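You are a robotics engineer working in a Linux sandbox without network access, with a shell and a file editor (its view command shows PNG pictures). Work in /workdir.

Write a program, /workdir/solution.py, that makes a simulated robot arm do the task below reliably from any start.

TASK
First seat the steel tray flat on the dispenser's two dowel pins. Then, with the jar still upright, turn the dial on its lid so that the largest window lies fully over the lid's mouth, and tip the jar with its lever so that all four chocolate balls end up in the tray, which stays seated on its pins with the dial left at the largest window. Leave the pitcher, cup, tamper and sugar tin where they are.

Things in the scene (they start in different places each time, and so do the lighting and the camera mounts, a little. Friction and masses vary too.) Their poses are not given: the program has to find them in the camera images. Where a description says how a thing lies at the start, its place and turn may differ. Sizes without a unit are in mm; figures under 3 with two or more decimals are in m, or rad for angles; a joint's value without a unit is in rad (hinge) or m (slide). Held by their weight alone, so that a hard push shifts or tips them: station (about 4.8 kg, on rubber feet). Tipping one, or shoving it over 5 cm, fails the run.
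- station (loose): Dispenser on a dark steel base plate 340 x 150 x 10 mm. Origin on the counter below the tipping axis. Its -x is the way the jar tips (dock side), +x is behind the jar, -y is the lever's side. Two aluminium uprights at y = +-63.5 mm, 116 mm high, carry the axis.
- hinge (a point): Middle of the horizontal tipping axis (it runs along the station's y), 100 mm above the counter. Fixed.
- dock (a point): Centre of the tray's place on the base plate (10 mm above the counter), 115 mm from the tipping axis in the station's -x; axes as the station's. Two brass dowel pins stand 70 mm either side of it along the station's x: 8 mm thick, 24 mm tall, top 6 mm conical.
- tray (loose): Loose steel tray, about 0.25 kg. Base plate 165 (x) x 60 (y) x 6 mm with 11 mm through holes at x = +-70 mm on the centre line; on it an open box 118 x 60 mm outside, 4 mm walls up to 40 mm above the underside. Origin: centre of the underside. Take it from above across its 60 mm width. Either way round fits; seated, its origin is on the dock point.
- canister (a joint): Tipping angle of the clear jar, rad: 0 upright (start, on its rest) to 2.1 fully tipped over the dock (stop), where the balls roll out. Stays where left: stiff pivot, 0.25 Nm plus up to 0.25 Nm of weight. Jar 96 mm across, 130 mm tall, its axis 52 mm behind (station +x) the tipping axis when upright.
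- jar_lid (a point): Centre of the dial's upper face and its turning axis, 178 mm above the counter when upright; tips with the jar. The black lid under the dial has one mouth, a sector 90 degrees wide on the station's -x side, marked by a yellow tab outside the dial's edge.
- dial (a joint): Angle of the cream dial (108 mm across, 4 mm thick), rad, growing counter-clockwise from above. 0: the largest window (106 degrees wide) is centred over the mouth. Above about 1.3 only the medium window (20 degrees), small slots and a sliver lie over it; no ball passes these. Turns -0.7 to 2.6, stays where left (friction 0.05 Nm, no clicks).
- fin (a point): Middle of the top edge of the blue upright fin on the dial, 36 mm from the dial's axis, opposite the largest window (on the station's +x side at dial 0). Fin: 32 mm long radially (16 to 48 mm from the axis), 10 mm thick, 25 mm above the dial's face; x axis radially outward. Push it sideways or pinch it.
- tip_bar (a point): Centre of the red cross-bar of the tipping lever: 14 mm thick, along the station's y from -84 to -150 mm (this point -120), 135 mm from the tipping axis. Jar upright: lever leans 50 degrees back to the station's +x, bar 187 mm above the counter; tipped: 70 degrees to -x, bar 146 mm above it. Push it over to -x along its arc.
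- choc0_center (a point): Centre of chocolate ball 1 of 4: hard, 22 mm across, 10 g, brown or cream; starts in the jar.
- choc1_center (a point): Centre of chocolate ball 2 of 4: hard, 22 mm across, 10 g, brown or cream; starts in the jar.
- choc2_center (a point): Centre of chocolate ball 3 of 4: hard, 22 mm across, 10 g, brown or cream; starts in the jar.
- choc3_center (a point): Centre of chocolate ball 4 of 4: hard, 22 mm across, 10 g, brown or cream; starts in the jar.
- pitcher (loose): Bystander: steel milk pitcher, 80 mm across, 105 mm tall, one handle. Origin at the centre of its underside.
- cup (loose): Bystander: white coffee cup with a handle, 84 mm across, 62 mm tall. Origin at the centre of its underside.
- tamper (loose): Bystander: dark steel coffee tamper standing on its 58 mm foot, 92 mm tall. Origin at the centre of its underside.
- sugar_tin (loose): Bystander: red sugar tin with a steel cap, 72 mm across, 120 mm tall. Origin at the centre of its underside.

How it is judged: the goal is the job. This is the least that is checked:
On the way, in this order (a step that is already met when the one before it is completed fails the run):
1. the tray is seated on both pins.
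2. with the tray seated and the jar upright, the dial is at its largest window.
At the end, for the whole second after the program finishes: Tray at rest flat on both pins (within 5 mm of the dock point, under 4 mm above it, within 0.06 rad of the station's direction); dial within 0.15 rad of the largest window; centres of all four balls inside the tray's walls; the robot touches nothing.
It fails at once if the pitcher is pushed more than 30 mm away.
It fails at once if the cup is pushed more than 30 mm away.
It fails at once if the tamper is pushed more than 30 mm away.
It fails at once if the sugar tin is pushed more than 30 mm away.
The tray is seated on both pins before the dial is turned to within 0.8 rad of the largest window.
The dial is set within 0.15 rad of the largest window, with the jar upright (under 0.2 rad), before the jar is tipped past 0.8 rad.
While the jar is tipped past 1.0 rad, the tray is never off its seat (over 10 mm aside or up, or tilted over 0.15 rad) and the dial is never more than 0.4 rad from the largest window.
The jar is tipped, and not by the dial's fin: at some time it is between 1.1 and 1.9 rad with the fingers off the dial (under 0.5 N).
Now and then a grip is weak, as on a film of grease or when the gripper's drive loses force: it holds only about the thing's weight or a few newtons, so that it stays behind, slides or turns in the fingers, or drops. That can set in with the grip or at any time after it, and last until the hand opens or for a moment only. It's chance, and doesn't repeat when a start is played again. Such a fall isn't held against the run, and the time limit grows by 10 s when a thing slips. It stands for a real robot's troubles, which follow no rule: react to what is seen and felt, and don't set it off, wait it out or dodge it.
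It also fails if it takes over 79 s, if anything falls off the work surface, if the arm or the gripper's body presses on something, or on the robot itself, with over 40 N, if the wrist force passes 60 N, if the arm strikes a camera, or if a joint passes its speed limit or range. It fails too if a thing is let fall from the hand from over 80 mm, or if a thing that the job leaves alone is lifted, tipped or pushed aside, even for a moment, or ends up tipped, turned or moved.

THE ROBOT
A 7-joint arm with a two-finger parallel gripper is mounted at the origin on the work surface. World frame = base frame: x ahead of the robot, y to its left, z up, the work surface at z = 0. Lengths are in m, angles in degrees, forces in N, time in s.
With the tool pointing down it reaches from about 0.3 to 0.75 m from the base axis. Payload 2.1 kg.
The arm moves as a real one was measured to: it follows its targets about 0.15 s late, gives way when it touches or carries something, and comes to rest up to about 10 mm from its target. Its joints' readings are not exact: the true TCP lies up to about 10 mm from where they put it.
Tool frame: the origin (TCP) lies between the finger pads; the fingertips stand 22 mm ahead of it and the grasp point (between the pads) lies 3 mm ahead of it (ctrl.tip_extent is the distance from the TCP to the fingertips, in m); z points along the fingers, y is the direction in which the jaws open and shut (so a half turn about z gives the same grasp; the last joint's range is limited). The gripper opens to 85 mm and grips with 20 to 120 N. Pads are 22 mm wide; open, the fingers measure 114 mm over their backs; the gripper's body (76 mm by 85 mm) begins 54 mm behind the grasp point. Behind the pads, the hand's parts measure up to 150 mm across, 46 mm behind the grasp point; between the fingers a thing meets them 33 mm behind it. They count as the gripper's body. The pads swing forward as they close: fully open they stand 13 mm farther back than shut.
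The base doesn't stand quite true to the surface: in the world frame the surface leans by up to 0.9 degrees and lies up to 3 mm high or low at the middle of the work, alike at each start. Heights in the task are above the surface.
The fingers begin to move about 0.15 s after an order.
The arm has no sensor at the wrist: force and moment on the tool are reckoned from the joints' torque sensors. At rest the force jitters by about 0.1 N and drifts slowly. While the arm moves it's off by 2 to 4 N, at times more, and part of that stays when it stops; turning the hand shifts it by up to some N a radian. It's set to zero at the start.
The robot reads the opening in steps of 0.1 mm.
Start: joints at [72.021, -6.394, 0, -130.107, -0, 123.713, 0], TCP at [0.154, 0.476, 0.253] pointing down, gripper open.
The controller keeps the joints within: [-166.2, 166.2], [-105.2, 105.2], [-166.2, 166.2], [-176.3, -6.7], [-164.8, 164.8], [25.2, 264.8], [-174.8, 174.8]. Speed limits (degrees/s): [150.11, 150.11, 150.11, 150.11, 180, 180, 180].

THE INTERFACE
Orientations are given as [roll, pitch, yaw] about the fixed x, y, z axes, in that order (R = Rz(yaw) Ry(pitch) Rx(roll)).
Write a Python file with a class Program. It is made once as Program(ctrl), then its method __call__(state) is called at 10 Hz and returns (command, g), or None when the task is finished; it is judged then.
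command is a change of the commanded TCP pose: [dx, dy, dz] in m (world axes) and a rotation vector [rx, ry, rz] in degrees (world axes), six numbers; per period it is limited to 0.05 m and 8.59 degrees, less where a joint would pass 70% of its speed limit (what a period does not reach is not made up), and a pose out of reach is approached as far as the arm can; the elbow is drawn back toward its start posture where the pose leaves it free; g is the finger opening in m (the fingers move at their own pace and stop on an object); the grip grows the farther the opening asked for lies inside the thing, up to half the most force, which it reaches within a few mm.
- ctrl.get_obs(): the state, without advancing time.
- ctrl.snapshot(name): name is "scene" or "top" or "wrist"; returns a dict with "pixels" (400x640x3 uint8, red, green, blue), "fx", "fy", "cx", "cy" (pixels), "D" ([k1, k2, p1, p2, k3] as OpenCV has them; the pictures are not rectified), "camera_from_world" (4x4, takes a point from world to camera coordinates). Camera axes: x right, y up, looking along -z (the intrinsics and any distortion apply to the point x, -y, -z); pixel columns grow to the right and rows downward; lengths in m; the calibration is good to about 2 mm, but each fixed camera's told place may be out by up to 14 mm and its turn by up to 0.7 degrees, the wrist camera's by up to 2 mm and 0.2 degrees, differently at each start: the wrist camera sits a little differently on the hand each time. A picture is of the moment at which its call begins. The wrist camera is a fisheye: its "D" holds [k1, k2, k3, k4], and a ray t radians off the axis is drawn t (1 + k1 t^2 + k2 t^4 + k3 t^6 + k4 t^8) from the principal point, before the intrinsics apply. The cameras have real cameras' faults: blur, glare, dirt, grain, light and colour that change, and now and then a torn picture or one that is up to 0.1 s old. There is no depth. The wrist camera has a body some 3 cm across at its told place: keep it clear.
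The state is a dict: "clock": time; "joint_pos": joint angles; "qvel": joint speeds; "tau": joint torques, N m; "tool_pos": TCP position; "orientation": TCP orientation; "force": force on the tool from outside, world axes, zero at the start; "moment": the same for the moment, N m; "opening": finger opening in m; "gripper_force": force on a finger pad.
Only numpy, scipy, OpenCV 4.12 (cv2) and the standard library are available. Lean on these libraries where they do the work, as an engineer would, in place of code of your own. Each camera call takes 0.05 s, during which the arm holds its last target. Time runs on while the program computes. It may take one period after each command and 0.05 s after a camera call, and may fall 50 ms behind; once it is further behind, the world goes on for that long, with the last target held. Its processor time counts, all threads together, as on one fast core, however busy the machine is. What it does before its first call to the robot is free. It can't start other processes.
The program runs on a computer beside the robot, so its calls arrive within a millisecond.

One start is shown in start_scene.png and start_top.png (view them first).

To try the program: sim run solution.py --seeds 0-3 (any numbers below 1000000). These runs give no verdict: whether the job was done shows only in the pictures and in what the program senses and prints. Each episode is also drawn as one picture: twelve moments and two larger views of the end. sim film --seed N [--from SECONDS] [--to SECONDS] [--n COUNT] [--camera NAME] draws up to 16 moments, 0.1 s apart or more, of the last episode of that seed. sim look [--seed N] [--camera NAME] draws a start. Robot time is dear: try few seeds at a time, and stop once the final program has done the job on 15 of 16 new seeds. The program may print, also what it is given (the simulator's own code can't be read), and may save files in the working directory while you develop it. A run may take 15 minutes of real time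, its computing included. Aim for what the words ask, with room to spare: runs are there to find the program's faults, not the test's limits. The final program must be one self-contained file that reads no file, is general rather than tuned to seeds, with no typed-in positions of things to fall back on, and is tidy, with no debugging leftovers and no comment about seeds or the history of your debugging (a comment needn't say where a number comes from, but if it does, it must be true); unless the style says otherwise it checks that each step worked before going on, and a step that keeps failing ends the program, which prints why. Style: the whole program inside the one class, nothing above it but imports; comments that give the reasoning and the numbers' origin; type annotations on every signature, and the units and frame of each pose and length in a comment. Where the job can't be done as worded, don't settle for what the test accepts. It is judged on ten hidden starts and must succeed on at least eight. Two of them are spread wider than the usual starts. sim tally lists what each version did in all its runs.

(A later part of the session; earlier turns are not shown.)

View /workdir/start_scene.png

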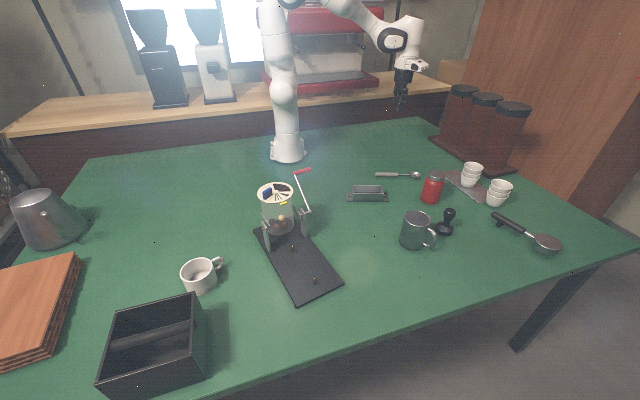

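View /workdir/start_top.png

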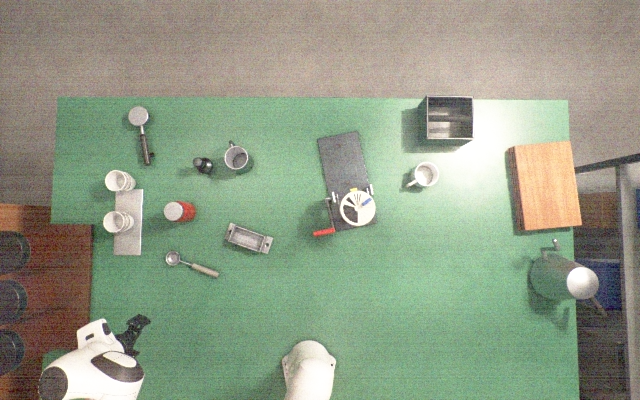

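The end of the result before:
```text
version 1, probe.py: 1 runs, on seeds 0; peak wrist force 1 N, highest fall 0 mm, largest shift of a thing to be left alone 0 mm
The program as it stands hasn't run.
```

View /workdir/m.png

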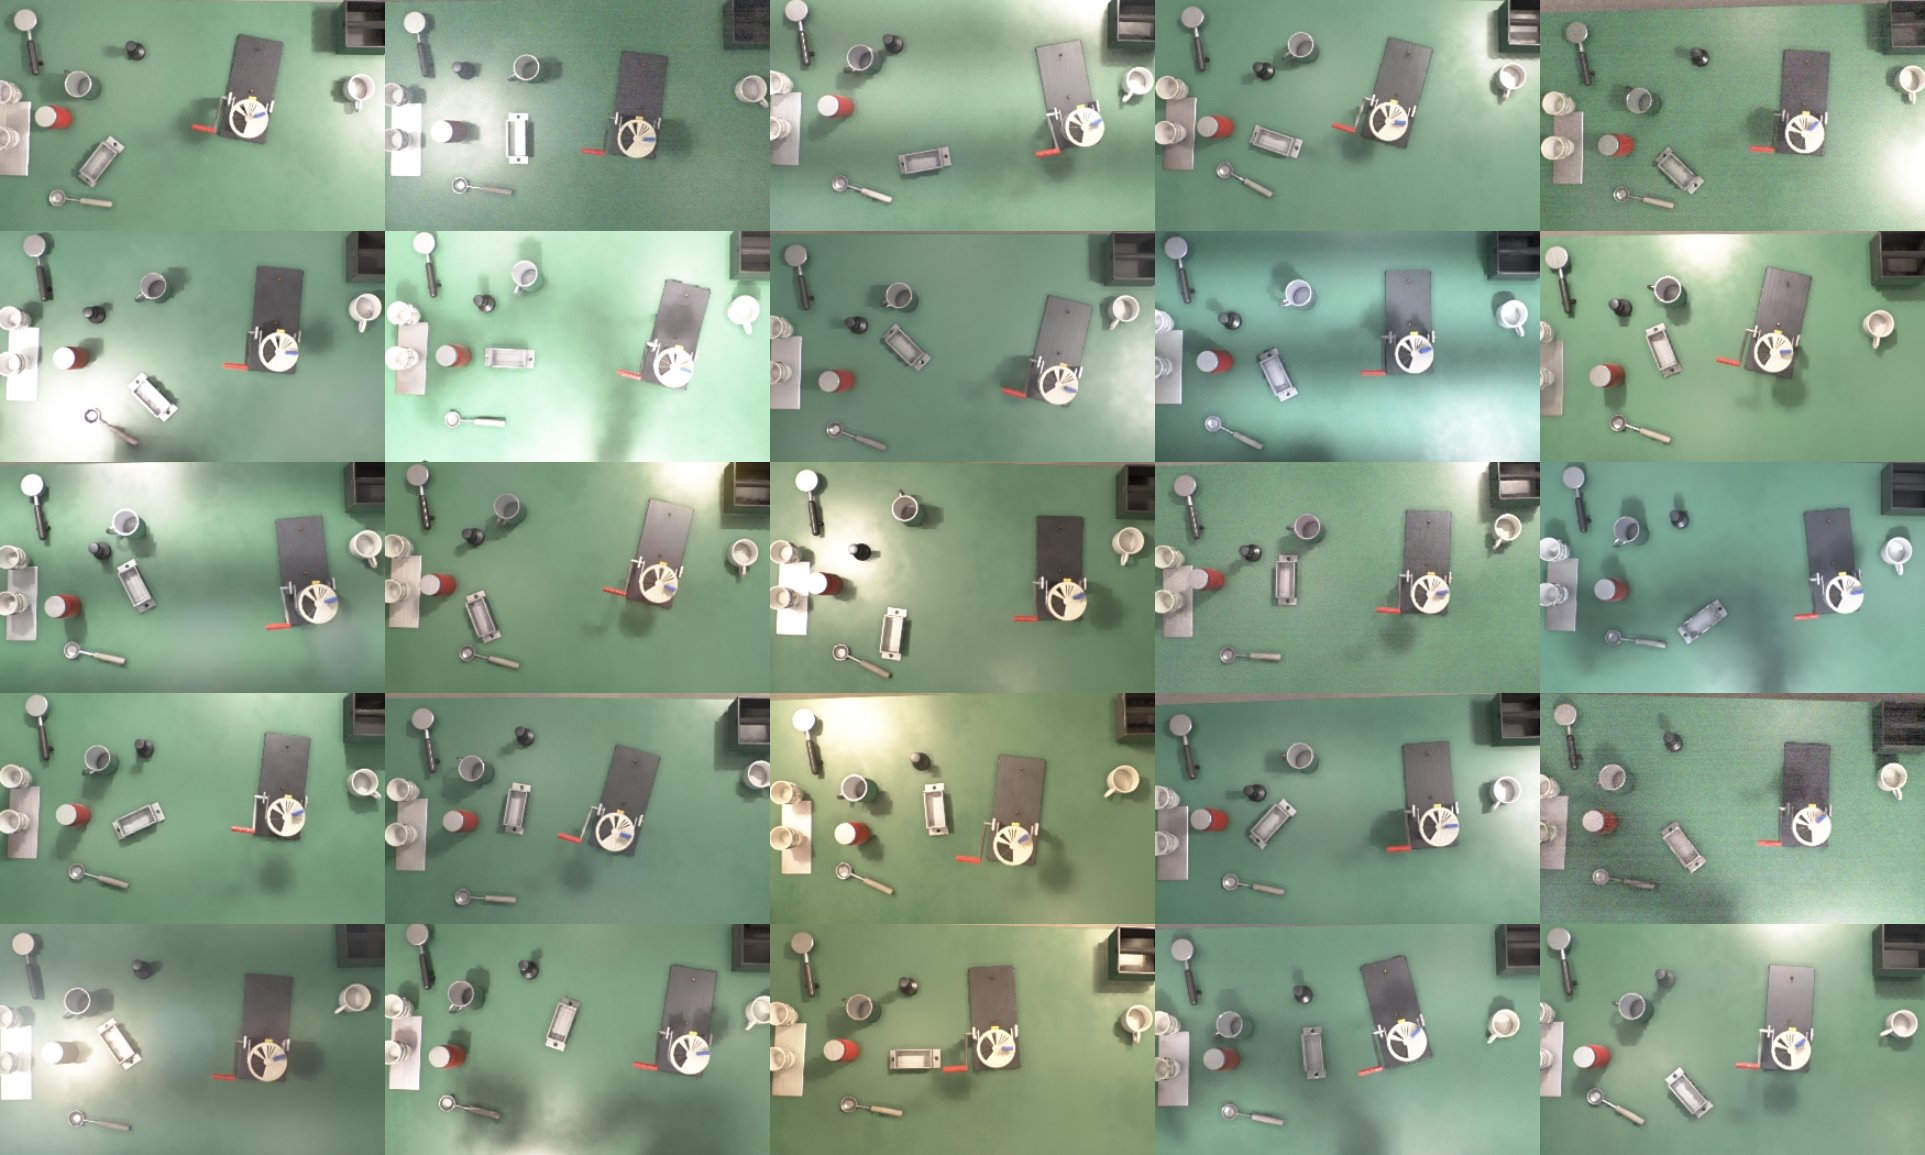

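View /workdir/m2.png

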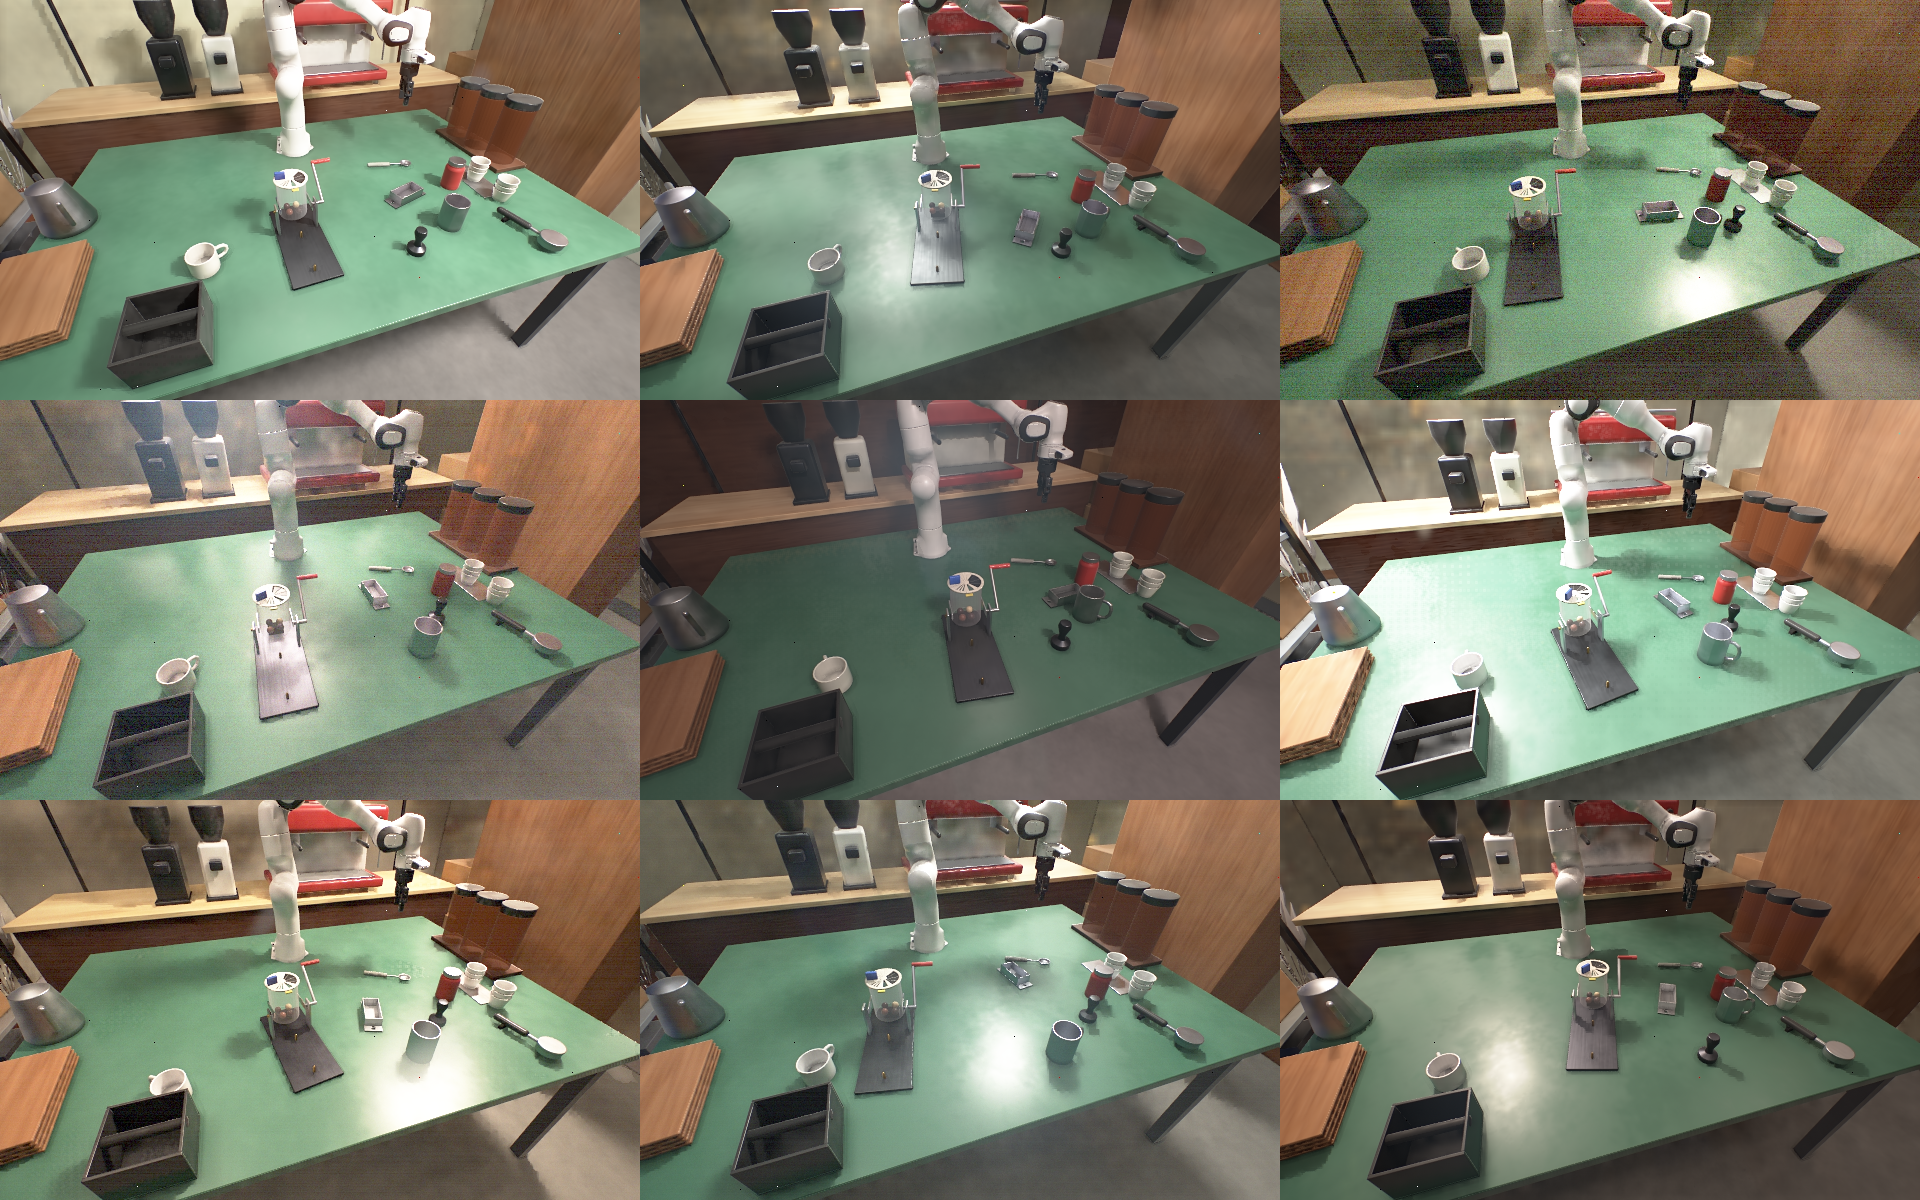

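```bash
cd /workdir; cat > head.py <<'E'
from typing import Any, Callable, Generator, Iterator, NamedTuple, Optional, Sequence

import cv2
import numpy as np
from scipy.ndimage import maximum_filter
from scipy.spatial import ConvexHull
from scipy.spatial.transform import Rotation


class Program:
    """Seats the tray, sets the dial, tips the jar and counts the balls in the tray.

    Lengths are in m, angles in rad, forces in N and times in s unless a comment says
    otherwise. A pose is a 4x4 matrix that takes a point from a thing's own frame to the
    world (robot base) frame, unless a comment names another frame. The things' frames and
    sizes are those of the task sheet.

    The fixed cameras are out by centimetres, so they only say where to look. Each thing is
    then measured by fitting its edges to a wrist picture taken from close to where the hand
    will work, which cancels most of the error in the joint readings. The job is written as
    generators that yield one command per control period.
    """

    Steps = Generator[tuple, None, Any]

    # Station frame.
    DOCK = np.array([-0.115, 0.0, 0.010])
    HINGE = np.array([0.0, 0.0, 0.100])
    LID = np.array([0.052, 0.0, 0.178])  # centre of the dial's face, jar upright
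    PLATE_X = (-0.225, 0.115)  # ends of the 340 mm plate, measured in wrist pictures
    PIN_HEIGHT = 0.024  # above the dock point
    BAR_Y = -0.120
    LEVER_LENGTH = 0.135
    LEVER_LEAN = np.radians(50.0)  # from the vertical toward +x, jar upright
    FULL_TIP = 2.1

    class Failure(Exception):
        """A step that could not be done; the message says why."""

    class Shape(NamedTuple):
        """What the cameras can see of a thing, in its own frame."""

        points: np.ndarray  # N x 3, samples along its sharp edges
        tangents: np.ndarray  # N x 3, the edges' unit directions there
        rounded: list  # vertices of convex parts that show only an outline
        solids: list  # face planes (F x 4) of convex parts that hide what is behind them

    class Fit(NamedTuple):
        """A measured pose."""

        pose: np.ndarray
        score: float  # 0 to 1: how much of the expected edges the picture shows

    class View:
        """A picture rectified to a pinhole camera with OpenCV's axes."""

        def __init__(self, pixels: np.ndarray, matrix: np.ndarray, camera: np.ndarray,
                     hand: Optional[np.ndarray] = None, opening: float = 0.0) -> None:
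            self.matrix = matrix  # intrinsics, pixels
            self.camera = camera  # pose of the camera
            self.hand = hand  # pose of the TCP; wrist pictures only
            self.opening = opening
            self.projection = matrix @ np.linalg.inv(camera)[:3]
            self.rgb = cv2.GaussianBlur(pixels[..., :3].astype(np.float32), (0, 0), 0.8)
            self.valid = cv2.erode(pixels[..., 3], np.ones((7, 7), np.uint8)) == 255
            # Brightness, greenness and red minus blue. Colour is weighted up because a
            # shadow changes it less than a true edge does.
            mix = np.array([[1 / 3, 1 / 3, 1 / 3], [-0.8, 1.6, -0.8], [0.6, 0.0, -0.6]])
            self.channels = cv2.transform(self.rgb, mix)
            self.slope_u = cv2.Sobel(self.channels, cv2.CV_32F, 1, 0, scale=1 / 8)
            self.slope_v = cv2.Sobel(self.channels, cv2.CV_32F, 0, 1, scale=1 / 8)
            sparse = np.s_[::6, ::6]
            slope = np.sqrt((self.slope_u[sparse] ** 2 + self.slope_v[sparse] ** 2).sum(-1))
            self.grain = float(np.median(slope[self.valid[sparse]]))  # grey levels per pixel

        def project(self, points: np.ndarray) -> np.ndarray:
            """Pixels (column, row) of world points."""
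            rays = points @ self.projection[:, :3].T + self.projection[:, 3]
            return rays[..., :2] / np.maximum(rays[..., 2:], 1e-3)

        def inside(self, pixels: np.ndarray) -> np.ndarray:
            """Which of the pixels lie in the picture."""
            rows, columns = self.valid.shape
            u, v = np.moveaxis(np.clip(pixels, 0, [columns - 1, rows - 1]).astype(int), -1, 0)
            return self.valid[v, u]

        @staticmethod
        def sample(image: np.ndarray, pixels: np.ndarray) -> np.ndarray:
            """The image's values at an N x M x 2 array of pixels."""
            return cv2.remap(image, pixels.astype(np.float32), None, cv2.INTER_LINEAR)

    # ------------------------------------------------------------------ geometry

    @staticmethod
    def _pose(position: Sequence[float] = (0, 0, 0), yaw: float = 0.0,
              pitch: float = 0.0, roll: float = 0.0) -> np.ndarray:
        pose = np.eye(4)
        pose[:3, :3] = Rotation.from_euler("xyz", [roll, pitch, yaw]).as_matrix()
        pose[:3, 3] = position
        return pose

    @staticmethod
    def _apply(pose: np.ndarray, points: Sequence) -> np.ndarray:
        return np.asarray(points) @ pose[:3, :3].T + pose[:3, 3]

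    @staticmethod
    def _yaw(pose: np.ndarray) -> float:
        return float(np.arctan2(pose[1, 0], pose[0, 0]))

    @staticmethod
    def _wrap(angle: float, period: float = 2 * np.pi) -> float:
        return (angle + period / 2) % period - period / 2

    @staticmethod
    def _difference(goal: np.ndarray, start: np.ndarray) -> np.ndarray:
        """The shift and the rotation vector, in world axes, from one pose to another."""
        turn = Rotation.from_matrix(goal[:3, :3] @ start[:3, :3].T).as_rotvec()
        return np.r_[goal[:3, 3] - start[:3, 3], turn]

    @staticmethod
    def _moved(pose: np.ndarray, change: Sequence[float]) -> np.ndarray:
        """The pose after a shift and a rotation about its origin, both in world axes."""
        result = pose.copy()
        result[:3, 3] += change[:3]
        result[:3, :3] = Rotation.from_rotvec(change[3:]).as_matrix() @ pose[:3, :3]
        return result

    def _raised(self, pose: np.ndarray, height: float) -> np.ndarray:
        return self._pose((0, 0, height)) @ pose

    # ------------------------------------------------------------------ shapes

    @staticmethod
    def _rectangle(x0: float, x1: float, y0: float, y1: float, z: float) -> np.ndarray:
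        return np.array([[x0, y0, z], [x1, y0, z], [x1, y1, z], [x0, y1, z], [x0, y0, z]])

    @staticmethod
    def _circle(x: float, z: float, radius: float, sides: int = 24) -> np.ndarray:
        angles = np.linspace(0, 2 * np.pi, sides + 1)
        return np.c_[x + radius * np.cos(angles), radius * np.sin(angles), np.full(sides + 1, z)]

    def _box(self, x0: float, x1: float, y0: float, y1: float, z0: float, z1: float) -> np.ndarray:
        return np.vstack([self._rectangle(x0, x1, y0, y1, z)[:4] for z in (z0, z1)])

    @staticmethod
    def _faces(vertices: np.ndarray) -> np.ndarray:
        return np.unique(ConvexHull(vertices).equations.round(6), axis=0)

    @staticmethod
    def _along(lines: Sequence[np.ndarray], spacing: float) -> tuple[np.ndarray, np.ndarray]:
        """Sample points and unit tangents of polylines; at least one on each segment."""
        starts = np.vstack([line[:-1] for line in lines])
        spans = np.vstack([np.diff(line, axis=0) for line in lines])
        lengths = np.linalg.norm(spans, axis=1)
        counts = np.maximum(1, np.round(lengths / spacing)).astype(int)
        segment = np.repeat(np.arange(len(counts)), counts)
        share = np.concatenate([(np.arange(count) + 0.5) / count for count in counts])
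        return (starts[segment] + spans[segment] * share[:, None],
                spans[segment] / lengths[segment, None])

    def _shape(self, lines: Sequence[np.ndarray], spacing: float,
               rounded: Sequence[np.ndarray] = (), solids: Sequence[np.ndarray] = ()) -> Shape:
        return self.Shape(*self._along(lines, spacing), list(rounded),
                          [self._faces(solid) for solid in solids])

    def _bar_point(self, tip: float) -> np.ndarray:
        """Centre of the lever's bar in the station frame with the jar tipped by `tip`."""
        lean = self.LEVER_LEAN - tip
        return self.HINGE + [self.LEVER_LENGTH * np.sin(lean), self.BAR_Y,
                             self.LEVER_LENGTH * np.cos(lean)]

    def _build_shapes(self) -> None:
        """Full shapes for fitting, and sketches of their level edges for searching."""
        rim = self._rectangle(-0.059, 0.059, -0.030, 0.030, 0.040)
        inner_rim = self._rectangle(-0.055, 0.055, -0.026, 0.026, 0.040)
        flanges = [self._rectangle(side * 0.059, side * 0.0825, -0.030, 0.030, 0.006)[:4]
                   for side in (-1, 1)]
        holes = [self._circle(side * 0.070, 0.006, 0.0055, 12) for side in (-1, 1)]
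        self.tray_sketch = self._shape([rim, *flanges], 0.008)
        self.tray_shape = self._shape(
            [rim, inner_rim, *flanges, *holes,
             self._rectangle(-0.0825, 0.0825, -0.030, 0.030, 0.0)], 0.004,
            solids=[self._box(-0.0825, 0.0825, -0.030, 0.030, 0.0, 0.006),
                    self._box(-0.059, 0.059, -0.030, 0.030, 0.0, 0.040)])

        plate = self._rectangle(*self.PLATE_X, -0.075, 0.075, self.DOCK[2])
        dial = self._circle(self.LID[0], self.LID[2], 0.054, 48)
        bar_x, _, bar_z = self._bar_point(0.0)
        bar = np.vstack([self._circle(bar_x, y, 0.007, 12)[:-1, [0, 2, 1]] + [0, 0, bar_z]
                         for y in (-0.084, -0.150)])
        # The pins' tips are about 3 mm across in wrist pictures.
        pins = [np.vstack([self._circle(self.DOCK[0] + side * 0.070, z, radius, 12)[:-1]
                           for z, radius in ((0.010, 0.004), (0.028, 0.004), (0.034, 0.0015))])
                for side in (-1, 1)]
        # The jar with its lid, and the uprights with the jar's brackets.
        clutter = [np.vstack([self._circle(self.LID[0], z, 0.054, 12) for z in (0.04, 0.178)]),
                   self._box(-0.020, 0.020, -0.075, -0.050, 0.010, 0.116),
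                   self._box(-0.020, 0.020, 0.050, 0.075, 0.010, 0.116)]
        self.station_sketch = self._shape(
            [plate[[1, 0, 3, 2]], dial[::2],
             self._rectangle(bar_x - 0.007, bar_x + 0.007, -0.150, -0.084, bar_z)], 0.016)
        self.station_shape = self._shape([plate, dial], 0.007, [bar, *pins], clutter)
        self.dock_shape = self._shape([plate], 0.005, pins, clutter)

    # ------------------------------------------------------------------ pictures

    def _rectifier(self, name: str, shot: dict) -> tuple[np.ndarray, tuple]:
        """Pinhole intrinsics and the pixel maps that rectify a camera's pictures to them."""
        if name not in self.rectifiers:
            told = np.array([[shot["fx"], 0, shot["cx"]], [0, shot["fy"], shot["cy"]], [0, 0, 1]])
            # Rectified, the fisheye's field needs a wider canvas at the same focal length.
            border = (90, 50) if name == "wrist" else (4, 4)
            matrix = told.copy()
            matrix[:2, 2] += border
            rows, columns = shot["pixels"].shape[:2]
            lens = cv2.fisheye if name == "wrist" else cv2
            self.rectifiers[name] = matrix, lens.initUndistortRectifyMap(
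                told, np.array(shot["D"], float), np.eye(3), matrix,
                (columns + 2 * border[0], rows + 2 * border[1]), cv2.CV_32FC1)
        return self.rectifiers[name]

    def _view(self, name: str, frames: int = 3) -> View:
        """A picture of a still scene. The median of three frames drops a torn or stale one."""
        shots = [self.ctrl.snapshot(name) for _ in range(frames)]
        pixels = shots[-1]["pixels"]
        if frames == 3:
            a, b, c = (shot["pixels"] for shot in shots)
            pixels = np.maximum(np.minimum(a, b), np.minimum(np.maximum(a, b), c))
        shot = shots[frames // 2]
        matrix, maps = self._rectifier(name, shot)
        pixels = cv2.remap(cv2.cvtColor(pixels, cv2.COLOR_RGB2RGBA), *maps, cv2.INTER_LINEAR)
        camera = np.linalg.inv(shot["camera_from_world"]) @ np.diag([1.0, -1.0, -1.0, 1.0])
        if name != "wrist":
            return self.View(pixels, matrix, camera)
        state = self.ctrl.get_obs()
        return self.View(pixels, matrix, camera, self._tcp(state), state["opening"])

    def _tcp(self, state: dict) -> np.ndarray:
        roll, pitch, yaw = np.radians(state["orientation"])
        return self._pose(state["tool_pos"], yaw, pitch, roll)

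    # ------------------------------------------------------------------ searching

    def _edge_field(self, view: View, corner: np.ndarray, size: np.ndarray, step: float,
                    z: float) -> tuple[np.ndarray, np.ndarray]:
        """Edges of the picture laid on the level plane at `z`, as cos and sin of twice their
        normal's angle times a strength of 0 to 1. Cell [j, i] lies at corner + step (i, j)."""
        plane = np.array([[step, 0, corner[0]], [0, step, corner[1]], [0, 0, z], [0, 0, 1]])
        warp = (view.projection @ plane, (int(size[0]), int(size[1])))
        flags = cv2.INTER_LINEAR | cv2.WARP_INVERSE_MAP
        image = cv2.GaussianBlur(cv2.warpPerspective(view.channels, *warp, flags=flags), (0, 0), 0.7)
        valid = cv2.erode(cv2.warpPerspective(view.valid.astype(np.uint8), *warp, flags=flags),
                          np.ones((5, 5), np.uint8))
        gx, gy = (cv2.Sobel(image, cv2.CV_32F, *order, scale=1 / 8) for order in ((1, 0), (0, 1)))
        total = np.ones((1, 3))
        cos2, sin2 = cv2.transform(gx * gx - gy * gy, total), cv2.transform(2 * gx * gy, total)
        # Saturating lets a faint edge in glare count nearly as much as a strong one.
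        weight = valid / (cv2.magnitude(cos2, sin2) + (2.0 * view.grain + 3.0) ** 2)
        return cos2 * weight, sin2 * weight

    def _sweep(self, view: View, sketch: Shape, low: np.ndarray, high: np.ndarray, step: float,
               yaws: Sequence[float], z: float = 0.0) -> np.ndarray:
        """Scores [yaw, y, x] of an upright thing standing at height `z` on a grid of places."""
        columns, rows = np.round((high - low) / step).astype(int) + 1
        margin = int(np.linalg.norm(sketch.points[:, :2], axis=1).max() / step) + 2
        scores = np.zeros((len(yaws), rows, columns), np.float32)
        bins = 16
        for level in np.unique(sketch.points[:, 2]):
            cos2, sin2 = self._edge_field(view, low - margin * step,
                                          np.array([columns, rows]) + 2 * margin, step, z + level)
            # An edge along a sketch's edge scores +1 and one across it -1, so clutter scores 0.
            responses = [cv2.addWeighted(cos2, -np.cos(angle), sin2, -np.sin(angle), 0.0)
                         for angle in np.arange(bins) * 2 * np.pi / bins]
            chosen = sketch.points[:, 2] == level
            places = sketch.points[chosen, :2] @ [1, 1j] / step
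            directions = np.angle(sketch.tangents[chosen, :2] @ [1, 1j])
            for score, yaw in zip(scores, yaws):
                turned = places * np.exp(1j * yaw)
                cells = np.round([turned.real + margin, turned.imag + margin,
                                  (directions + yaw) * bins / np.pi]).astype(int)
                for i, j, k in cells.T.tolist():
                    score += responses[k % bins][j:j + rows, i:i + columns]
        return scores / len(sketch.points)

    def _peaks(self, scores: np.ndarray, low: np.ndarray, step: float, yaws: Sequence[float],
               apart: float, count: int, z: float = 0.0) -> list[Fit]:
        """The best places of a sweep that lie at least `apart` from each other, best first."""
        best = scores.max(axis=0)
        rows, columns = np.nonzero(best == maximum_filter(best, 2 * int(apart / step) + 1))
        order = np.argsort(-best[rows, columns])[:count]
        return [self.Fit(self._pose((low[0] + step * i, low[1] + step * j, z),
                                    yaws[scores[:, j, i].argmax()]), float(best[j, i]))
                for j, i in zip(rows[order], columns[order])]

    # ------------------------------------------------------------------ fitting

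    def _hand_solids(self, opening: float) -> list[np.ndarray]:
        """Face planes, in the tool frame, of blocks that cover the gripper in wrist pictures."""
        tip = self.ctrl.tip_extent - self._pad_setback(opening) + 0.002
        inner = opening / 2 - 0.002
        blocks = [self._box(-0.039, 0.039, -0.045, 0.045, -0.100, -0.056)]
        for side in (-1, 1):
            blocks += [self._box(-0.013, 0.013, side * inner, side * (inner + 0.019), -0.060, tip),
                       self._box(-0.022, 0.022, side * min(inner, 0.020), side * 0.080,
                                 -0.100, tip - 0.036)]
        return [self._faces(block) for block in blocks]

    @staticmethod
    def _pad_setback(opening: float) -> float:
        """How far the pads stand back from where they are when shut: they swing on an arc,
        taken as a parabola through the sheet's 13 mm at 85 mm."""
        return 0.013 * (opening / 0.085) ** 2

    def _hidden(self, view: View, points: np.ndarray, pose: np.ndarray,
                solids: Sequence[np.ndarray]) -> np.ndarray:
        """Which world points lie behind the convex solids of a thing at `pose`."""
        inverse = np.linalg.inv(pose)
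        eye = self._apply(inverse, view.camera[:3, 3])
        rays = self._apply(inverse, points) - eye
        hidden = np.zeros(len(points), bool)
        for faces in solids:
            # Shrunk by 0.3 mm, a solid does not hide its own near edges.
            outside = faces[:, :3] @ eye + faces[:, 3] + 0.0003
            approach = rays @ faces[:, :3].T + 1e-12
            crossing = -outside / approach
            enter = np.where(approach < 0, crossing, 0.0).max(axis=1)
            leave = np.where(approach > 0, crossing, 1.0).min(axis=1)
            hidden |= enter < np.minimum(leave, 1.0)
        return hidden

    def _visible_edges(self, view: View, shape: Shape, pose: np.ndarray,
                       covers: Sequence[tuple]) -> tuple[np.ndarray, np.ndarray]:
        """Points and tangents, in the thing's frame, of the edges that the view should show.
        `covers` are the (pose, solids) of other things that may be in the way."""
        points, tangents = shape.points, shape.tangents
        for vertices in shape.rounded:
            pixels = view.project(self._apply(pose, vertices)).astype(np.float32)
            hull = cv2.convexHull(pixels, returnPoints=False).ravel()
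            outline = self._along([vertices[np.r_[hull, hull[0]]]], 0.003)
            points, tangents = np.vstack([points, outline[0]]), np.vstack([tangents, outline[1]])
        world = self._apply(pose, points)
        seen = view.inside(view.project(world))
        for place, solids in [(pose, shape.solids), (view.hand, self._hand_solids(view.opening)),
                              *covers]:
            seen &= ~self._hidden(view, world, place, solids)
        return points[seen], tangents[seen]

    def _match_edges(self, view: View, points: np.ndarray, tangents: np.ndarray,
                     blur: float) -> tuple[np.ndarray, np.ndarray, np.ndarray]:
        """For each expected edge point (world) its normal in the picture, the way in pixels
        along it to the likeliest edge within about `blur` pixels, and that edge's weight."""
        pixels = view.project(points)
        along = view.project(points + 1e-4 * tangents) - pixels
        along /= np.linalg.norm(along, axis=1, keepdims=True) + 1e-12
        normals = along[:, ::-1] * [1, -1]
        offsets = np.arange(-int(2.5 * blur) - 1, int(2.5 * blur) + 2)
        probes = pixels[:, None] + offsets[:, None] * normals[:, None]
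        du, dv = view.sample(view.slope_u, probes), view.sample(view.slope_v, probes)
        nu, nv = normals.T[:, :, None, None].astype(np.float32)
        across = np.linalg.norm(du * nu + dv * nv, axis=2)
        askew = np.linalg.norm(du * nv - dv * nu, axis=2)
        before, slope, after = across[:, :-2], across[:, 1:-1], across[:, 2:]
        is_peak = (slope >= before) & (slope > after)
        ways = offsets[1:-1] + is_peak * 0.5 * (after - before) / np.maximum(
            2 * slope - before - after, 1e-6)
        strength = np.maximum(slope - 1.5 * askew[:, 1:-1] - view.grain, 0.0)
        weights = (is_peak * strength / (strength + 2.0 + view.grain)
                   * np.exp(-0.5 * (ways / blur) ** 2))
        best = np.arange(len(points)), weights.argmax(axis=1)
        return normals, ways[best], weights[best]

    def _fit(self, view: View, shape: Shape, guess: np.ndarray, spread: Sequence[float],
             starts: Sequence[Sequence[float]] = ((0, 0, 0),), blur: float = 4.0,
             covers: Sequence[tuple] = ()) -> Fit:
        """Pulls a shape's edges onto a wrist picture's, from each of the `starts` (world shifts
        of the guess), and keeps the best. `spread` is how far the guess may be out (standard
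        deviations of the shift along, and the turn about, the thing's own axes)."""
        points, tangents = self._visible_edges(view, shape, guess, covers)
        best = self.Fit(guess, 0.0)
        if len(points) < 20:
            return best
        axes = np.kron(np.eye(2), guess[:3, :3])
        prior = axes @ np.diag(np.asarray(spread, float) ** -2) @ axes.T
        pixel_noise = 2.0  # well above one point's, as neighbouring points err alike
        for start in starts:
            pose = self._moved(guess, np.r_[start, 0, 0, 0])
            for width in np.r_[np.geomspace(blur, 1.2, 7), 1.2]:
                world = self._apply(pose, points)
                normals, ways, weights = self._match_edges(
                    view, world, tangents @ pose[:3, :3].T, width)
                pixels = view.project(world)
                pull = np.stack([((view.project(world + 1e-5 * axis) - pixels) * normals).sum(1)
                                 for axis in np.eye(3)], axis=1) / 1e-5
                jacobian = np.c_[pull, np.cross(world - pose[:3, 3], pull)]
                weighted = jacobian.T * weights / pixel_noise ** 2
                pose = self._moved(pose, np.linalg.solve(
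                    weighted @ jacobian + prior,
                    weighted @ ways + prior @ self._difference(guess, pose)))
            if weights.mean() > best.score:
                best = self.Fit(pose, float(weights.mean()))
        return best

    def _locate(self, view: View, sketch: Shape, shape: Shape, guess: np.ndarray,
                reach: float, turn: float) -> Fit:
        """Finds an upright thing in a wrist picture within `reach` and `turn` of the guess."""
        step = 0.002
        low, high = guess[:2, 3] - reach, guess[:2, 3] + reach
        yaws = self._yaw(guess) + np.arange(-turn, turn + 1e-6, np.radians(1.5))
        scores = self._sweep(view, sketch, low, high, step, yaws, guess[2, 3])
        fits = []
        for peak in self._peaks(scores, low, step, yaws, 0.004, 2, guess[2, 3]):
            # Heights may be 10 mm out (the sheet's TCP error), which shows only as a change
            # of size: start at three places on the line of sight.
            sight = view.camera[:3, 3] - peak.pose[:3, 3]
            starts = np.outer([0.0, -0.008, 0.008], sight / sight[2])
            fits.append(self._fit(view, shape, peak.pose, (0.02, 0.02, 0.01, 0.015, 0.015, 0.1),
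                                  starts))
        return max(fits, key=lambda fit: fit.score)
E
cat > dv.py <<'E'
import cv2,numpy as np,pickle,time
np.set_printoptions(suppress=True,linewidth=200,precision=2)
from scipy.spatial.transform import Rotation as Ro
class Fake:
    tip_extent=.022
    def snapshot(s,n): return s.d
    def get_obs(s): return s.d['obs']
def draw(P,v,shape,pose,img=None,sc=2,col=(0,0,255),covers=(),vis=True):
    if img is None: img=cv2.resize(np.clip(v.rgb[:,:,::-1],0,255).astype(np.uint8),None,fx=sc,fy=sc,interpolation=cv2.INTER_CUBIC)
    pts=P._visible_edges(v,shape,pose,covers)[0] if vis else shape.points
    for u in v.project(P._apply(pose,pts)): cv2.circle(img,tuple(int(x) for x in np.clip((u+.5)*sc-.5,-1e4,1e4)*16),16,col,-1,cv2.LINE_AA,4)
    return img
def ps(T): return f"{T[:3,3]*1000} {Ro.from_matrix(T[:3,:3]).as_euler('xyz',degrees=True)}"
def grid(I,n):
    I=list(I)
    while len(I)%n: I.append(np.zeros_like(I[0]))
    return np.vstack([np.hstack(I[i:i+n]) for i in range(0,len(I),n)])
E
cat > t1.py <<'E'
from dv import *
from head import Program
P=Program();P.ctrl=F=Fake();P.rectifiers={};P._build_shapes()
S,L=pickle.load(open('data/p0.pkl','rb'))
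def V(i): F.d=S[i]; return P._view(S[i]['name'])
lo,hi=np.array([.2,-.55]),np.array([.8,.55])
for i in (0,1):
  v=V(i)
  for sk,yaws in((P.tray_sketch,np.radians(np.arange(0,180,5))),(P.station_sketch,np.radians(np.arange(0,360,3)))):
    t=time.time();sc=P._sweep(v,sk,lo,hi,.004,yaws);pk=P._peaks(sc,lo,.004,yaws,.05,3);print(time.time()-t,v.grain)
    for p in pk: print('  ',ps(p.pose),p.score)
    if i==0:
      if sk is P.tray_sketch: tray=pk[0].pose
      else: st=pk[0].pose
I=[]
for i in (3,4,5,6,7,8,9,10):
  t=time.time();v=V(i);t1=time.time()
  a=(P.tray_sketch,P.tray_shape,tray) if i<6 else (P.station_sketch,P.station_shape,st)
  f=P._locate(v,*a,.05,.15);print(i,ps(f.pose),round(f.score,2),t1-t,time.time()-t1,v.grain)
  I.append(draw(P,v,a[1],f.pose))
cv2.imwrite('m.png',grid([I[1],I[4],I[5]],1))
E
OMP_NUM_THREADS=1 python3 t1.py
```

View /workdir/m.png

```text
0.0774223804473877 0.8457531332969666
   [496. 294.   0.] [  0.   0. 125.] 0.684518575668335
   [468. 502.   0.] [  0.   0. 100.] 0.37531009316444397
   [492. 438.   0.] [  0.   0. 115.] 0.35178810358047485
0.2441699504852295 0.8457531332969666
   [592. -82.   0.] [  0.   0. 165.] 0.7846140265464783
   [ 692. -110.    0.] [  0.   0. -15.] 0.42555904388427734
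   [488. -50.   0.] [  0.   0. -15.] 0.37783610820770264
0.053441762924194336 5.897890567779541
   [464. 302.   0.] [  0.   0. 120.] 0.3526993691921234
   [448. 490.   0.] [  0.   0. 135.] 0.32168030738830566
   [388. 550.   0.] [  0.   0. 135.] 0.2957519590854645
0.2012934684753418 5.897890567779541
   [552. -78.   0.] [  0.   0. 165.] 0.34369611740112305
   [452. -58.   0.] [ 0.  0. -9.] 0.2543611526489258
   [444. 450.   0.] [  0.   0. -42.] 0.22386258840560913
3 [495.37 289.37   6.57] [ -0.15   0.14 124.57] 0.68 0.020027875900268555 0.04668092727661133 0.559904158115387
4 [494.04 293.31   2.22] [  0.09  -0.12 125.1 ] 0.76 0.010948896408081055 0.05141258239746094 0.5681483745574951
5 [494.48 285.4    5.14] [ -0.06   0.59 124.53] 0.61 0.01475214958190918 0.06230902671813965 0.5249147415161133
6 [589.06 -91.53   5.58] [  1.28   0.48 164.7 ] 0.71 0.018845796585083008 0.07324004173278809 0.6135904788970947
7 [588.38 -91.06   7.71] [  1.23   0.19 165.11] 0.53 0.01580071449279785 0.07583737373352051 0.6409378051757812
8 [586.69 -91.3    5.89] [  0.97   0.81 165.04] 0.54 0.013844728469848633 0.07097864151000977 0.6314737796783447
9 [586.81 -89.45   7.34] [  0.96   0.45 165.22] 0.47 0.015680789947509766 0.06769490242004395 0.6461758613586426
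10 [587.48 -89.33   2.75] [  0.02  -0.04 165.63] 0.77 0.014132022857666016 0.05277061462402344 0.5536087155342102
```

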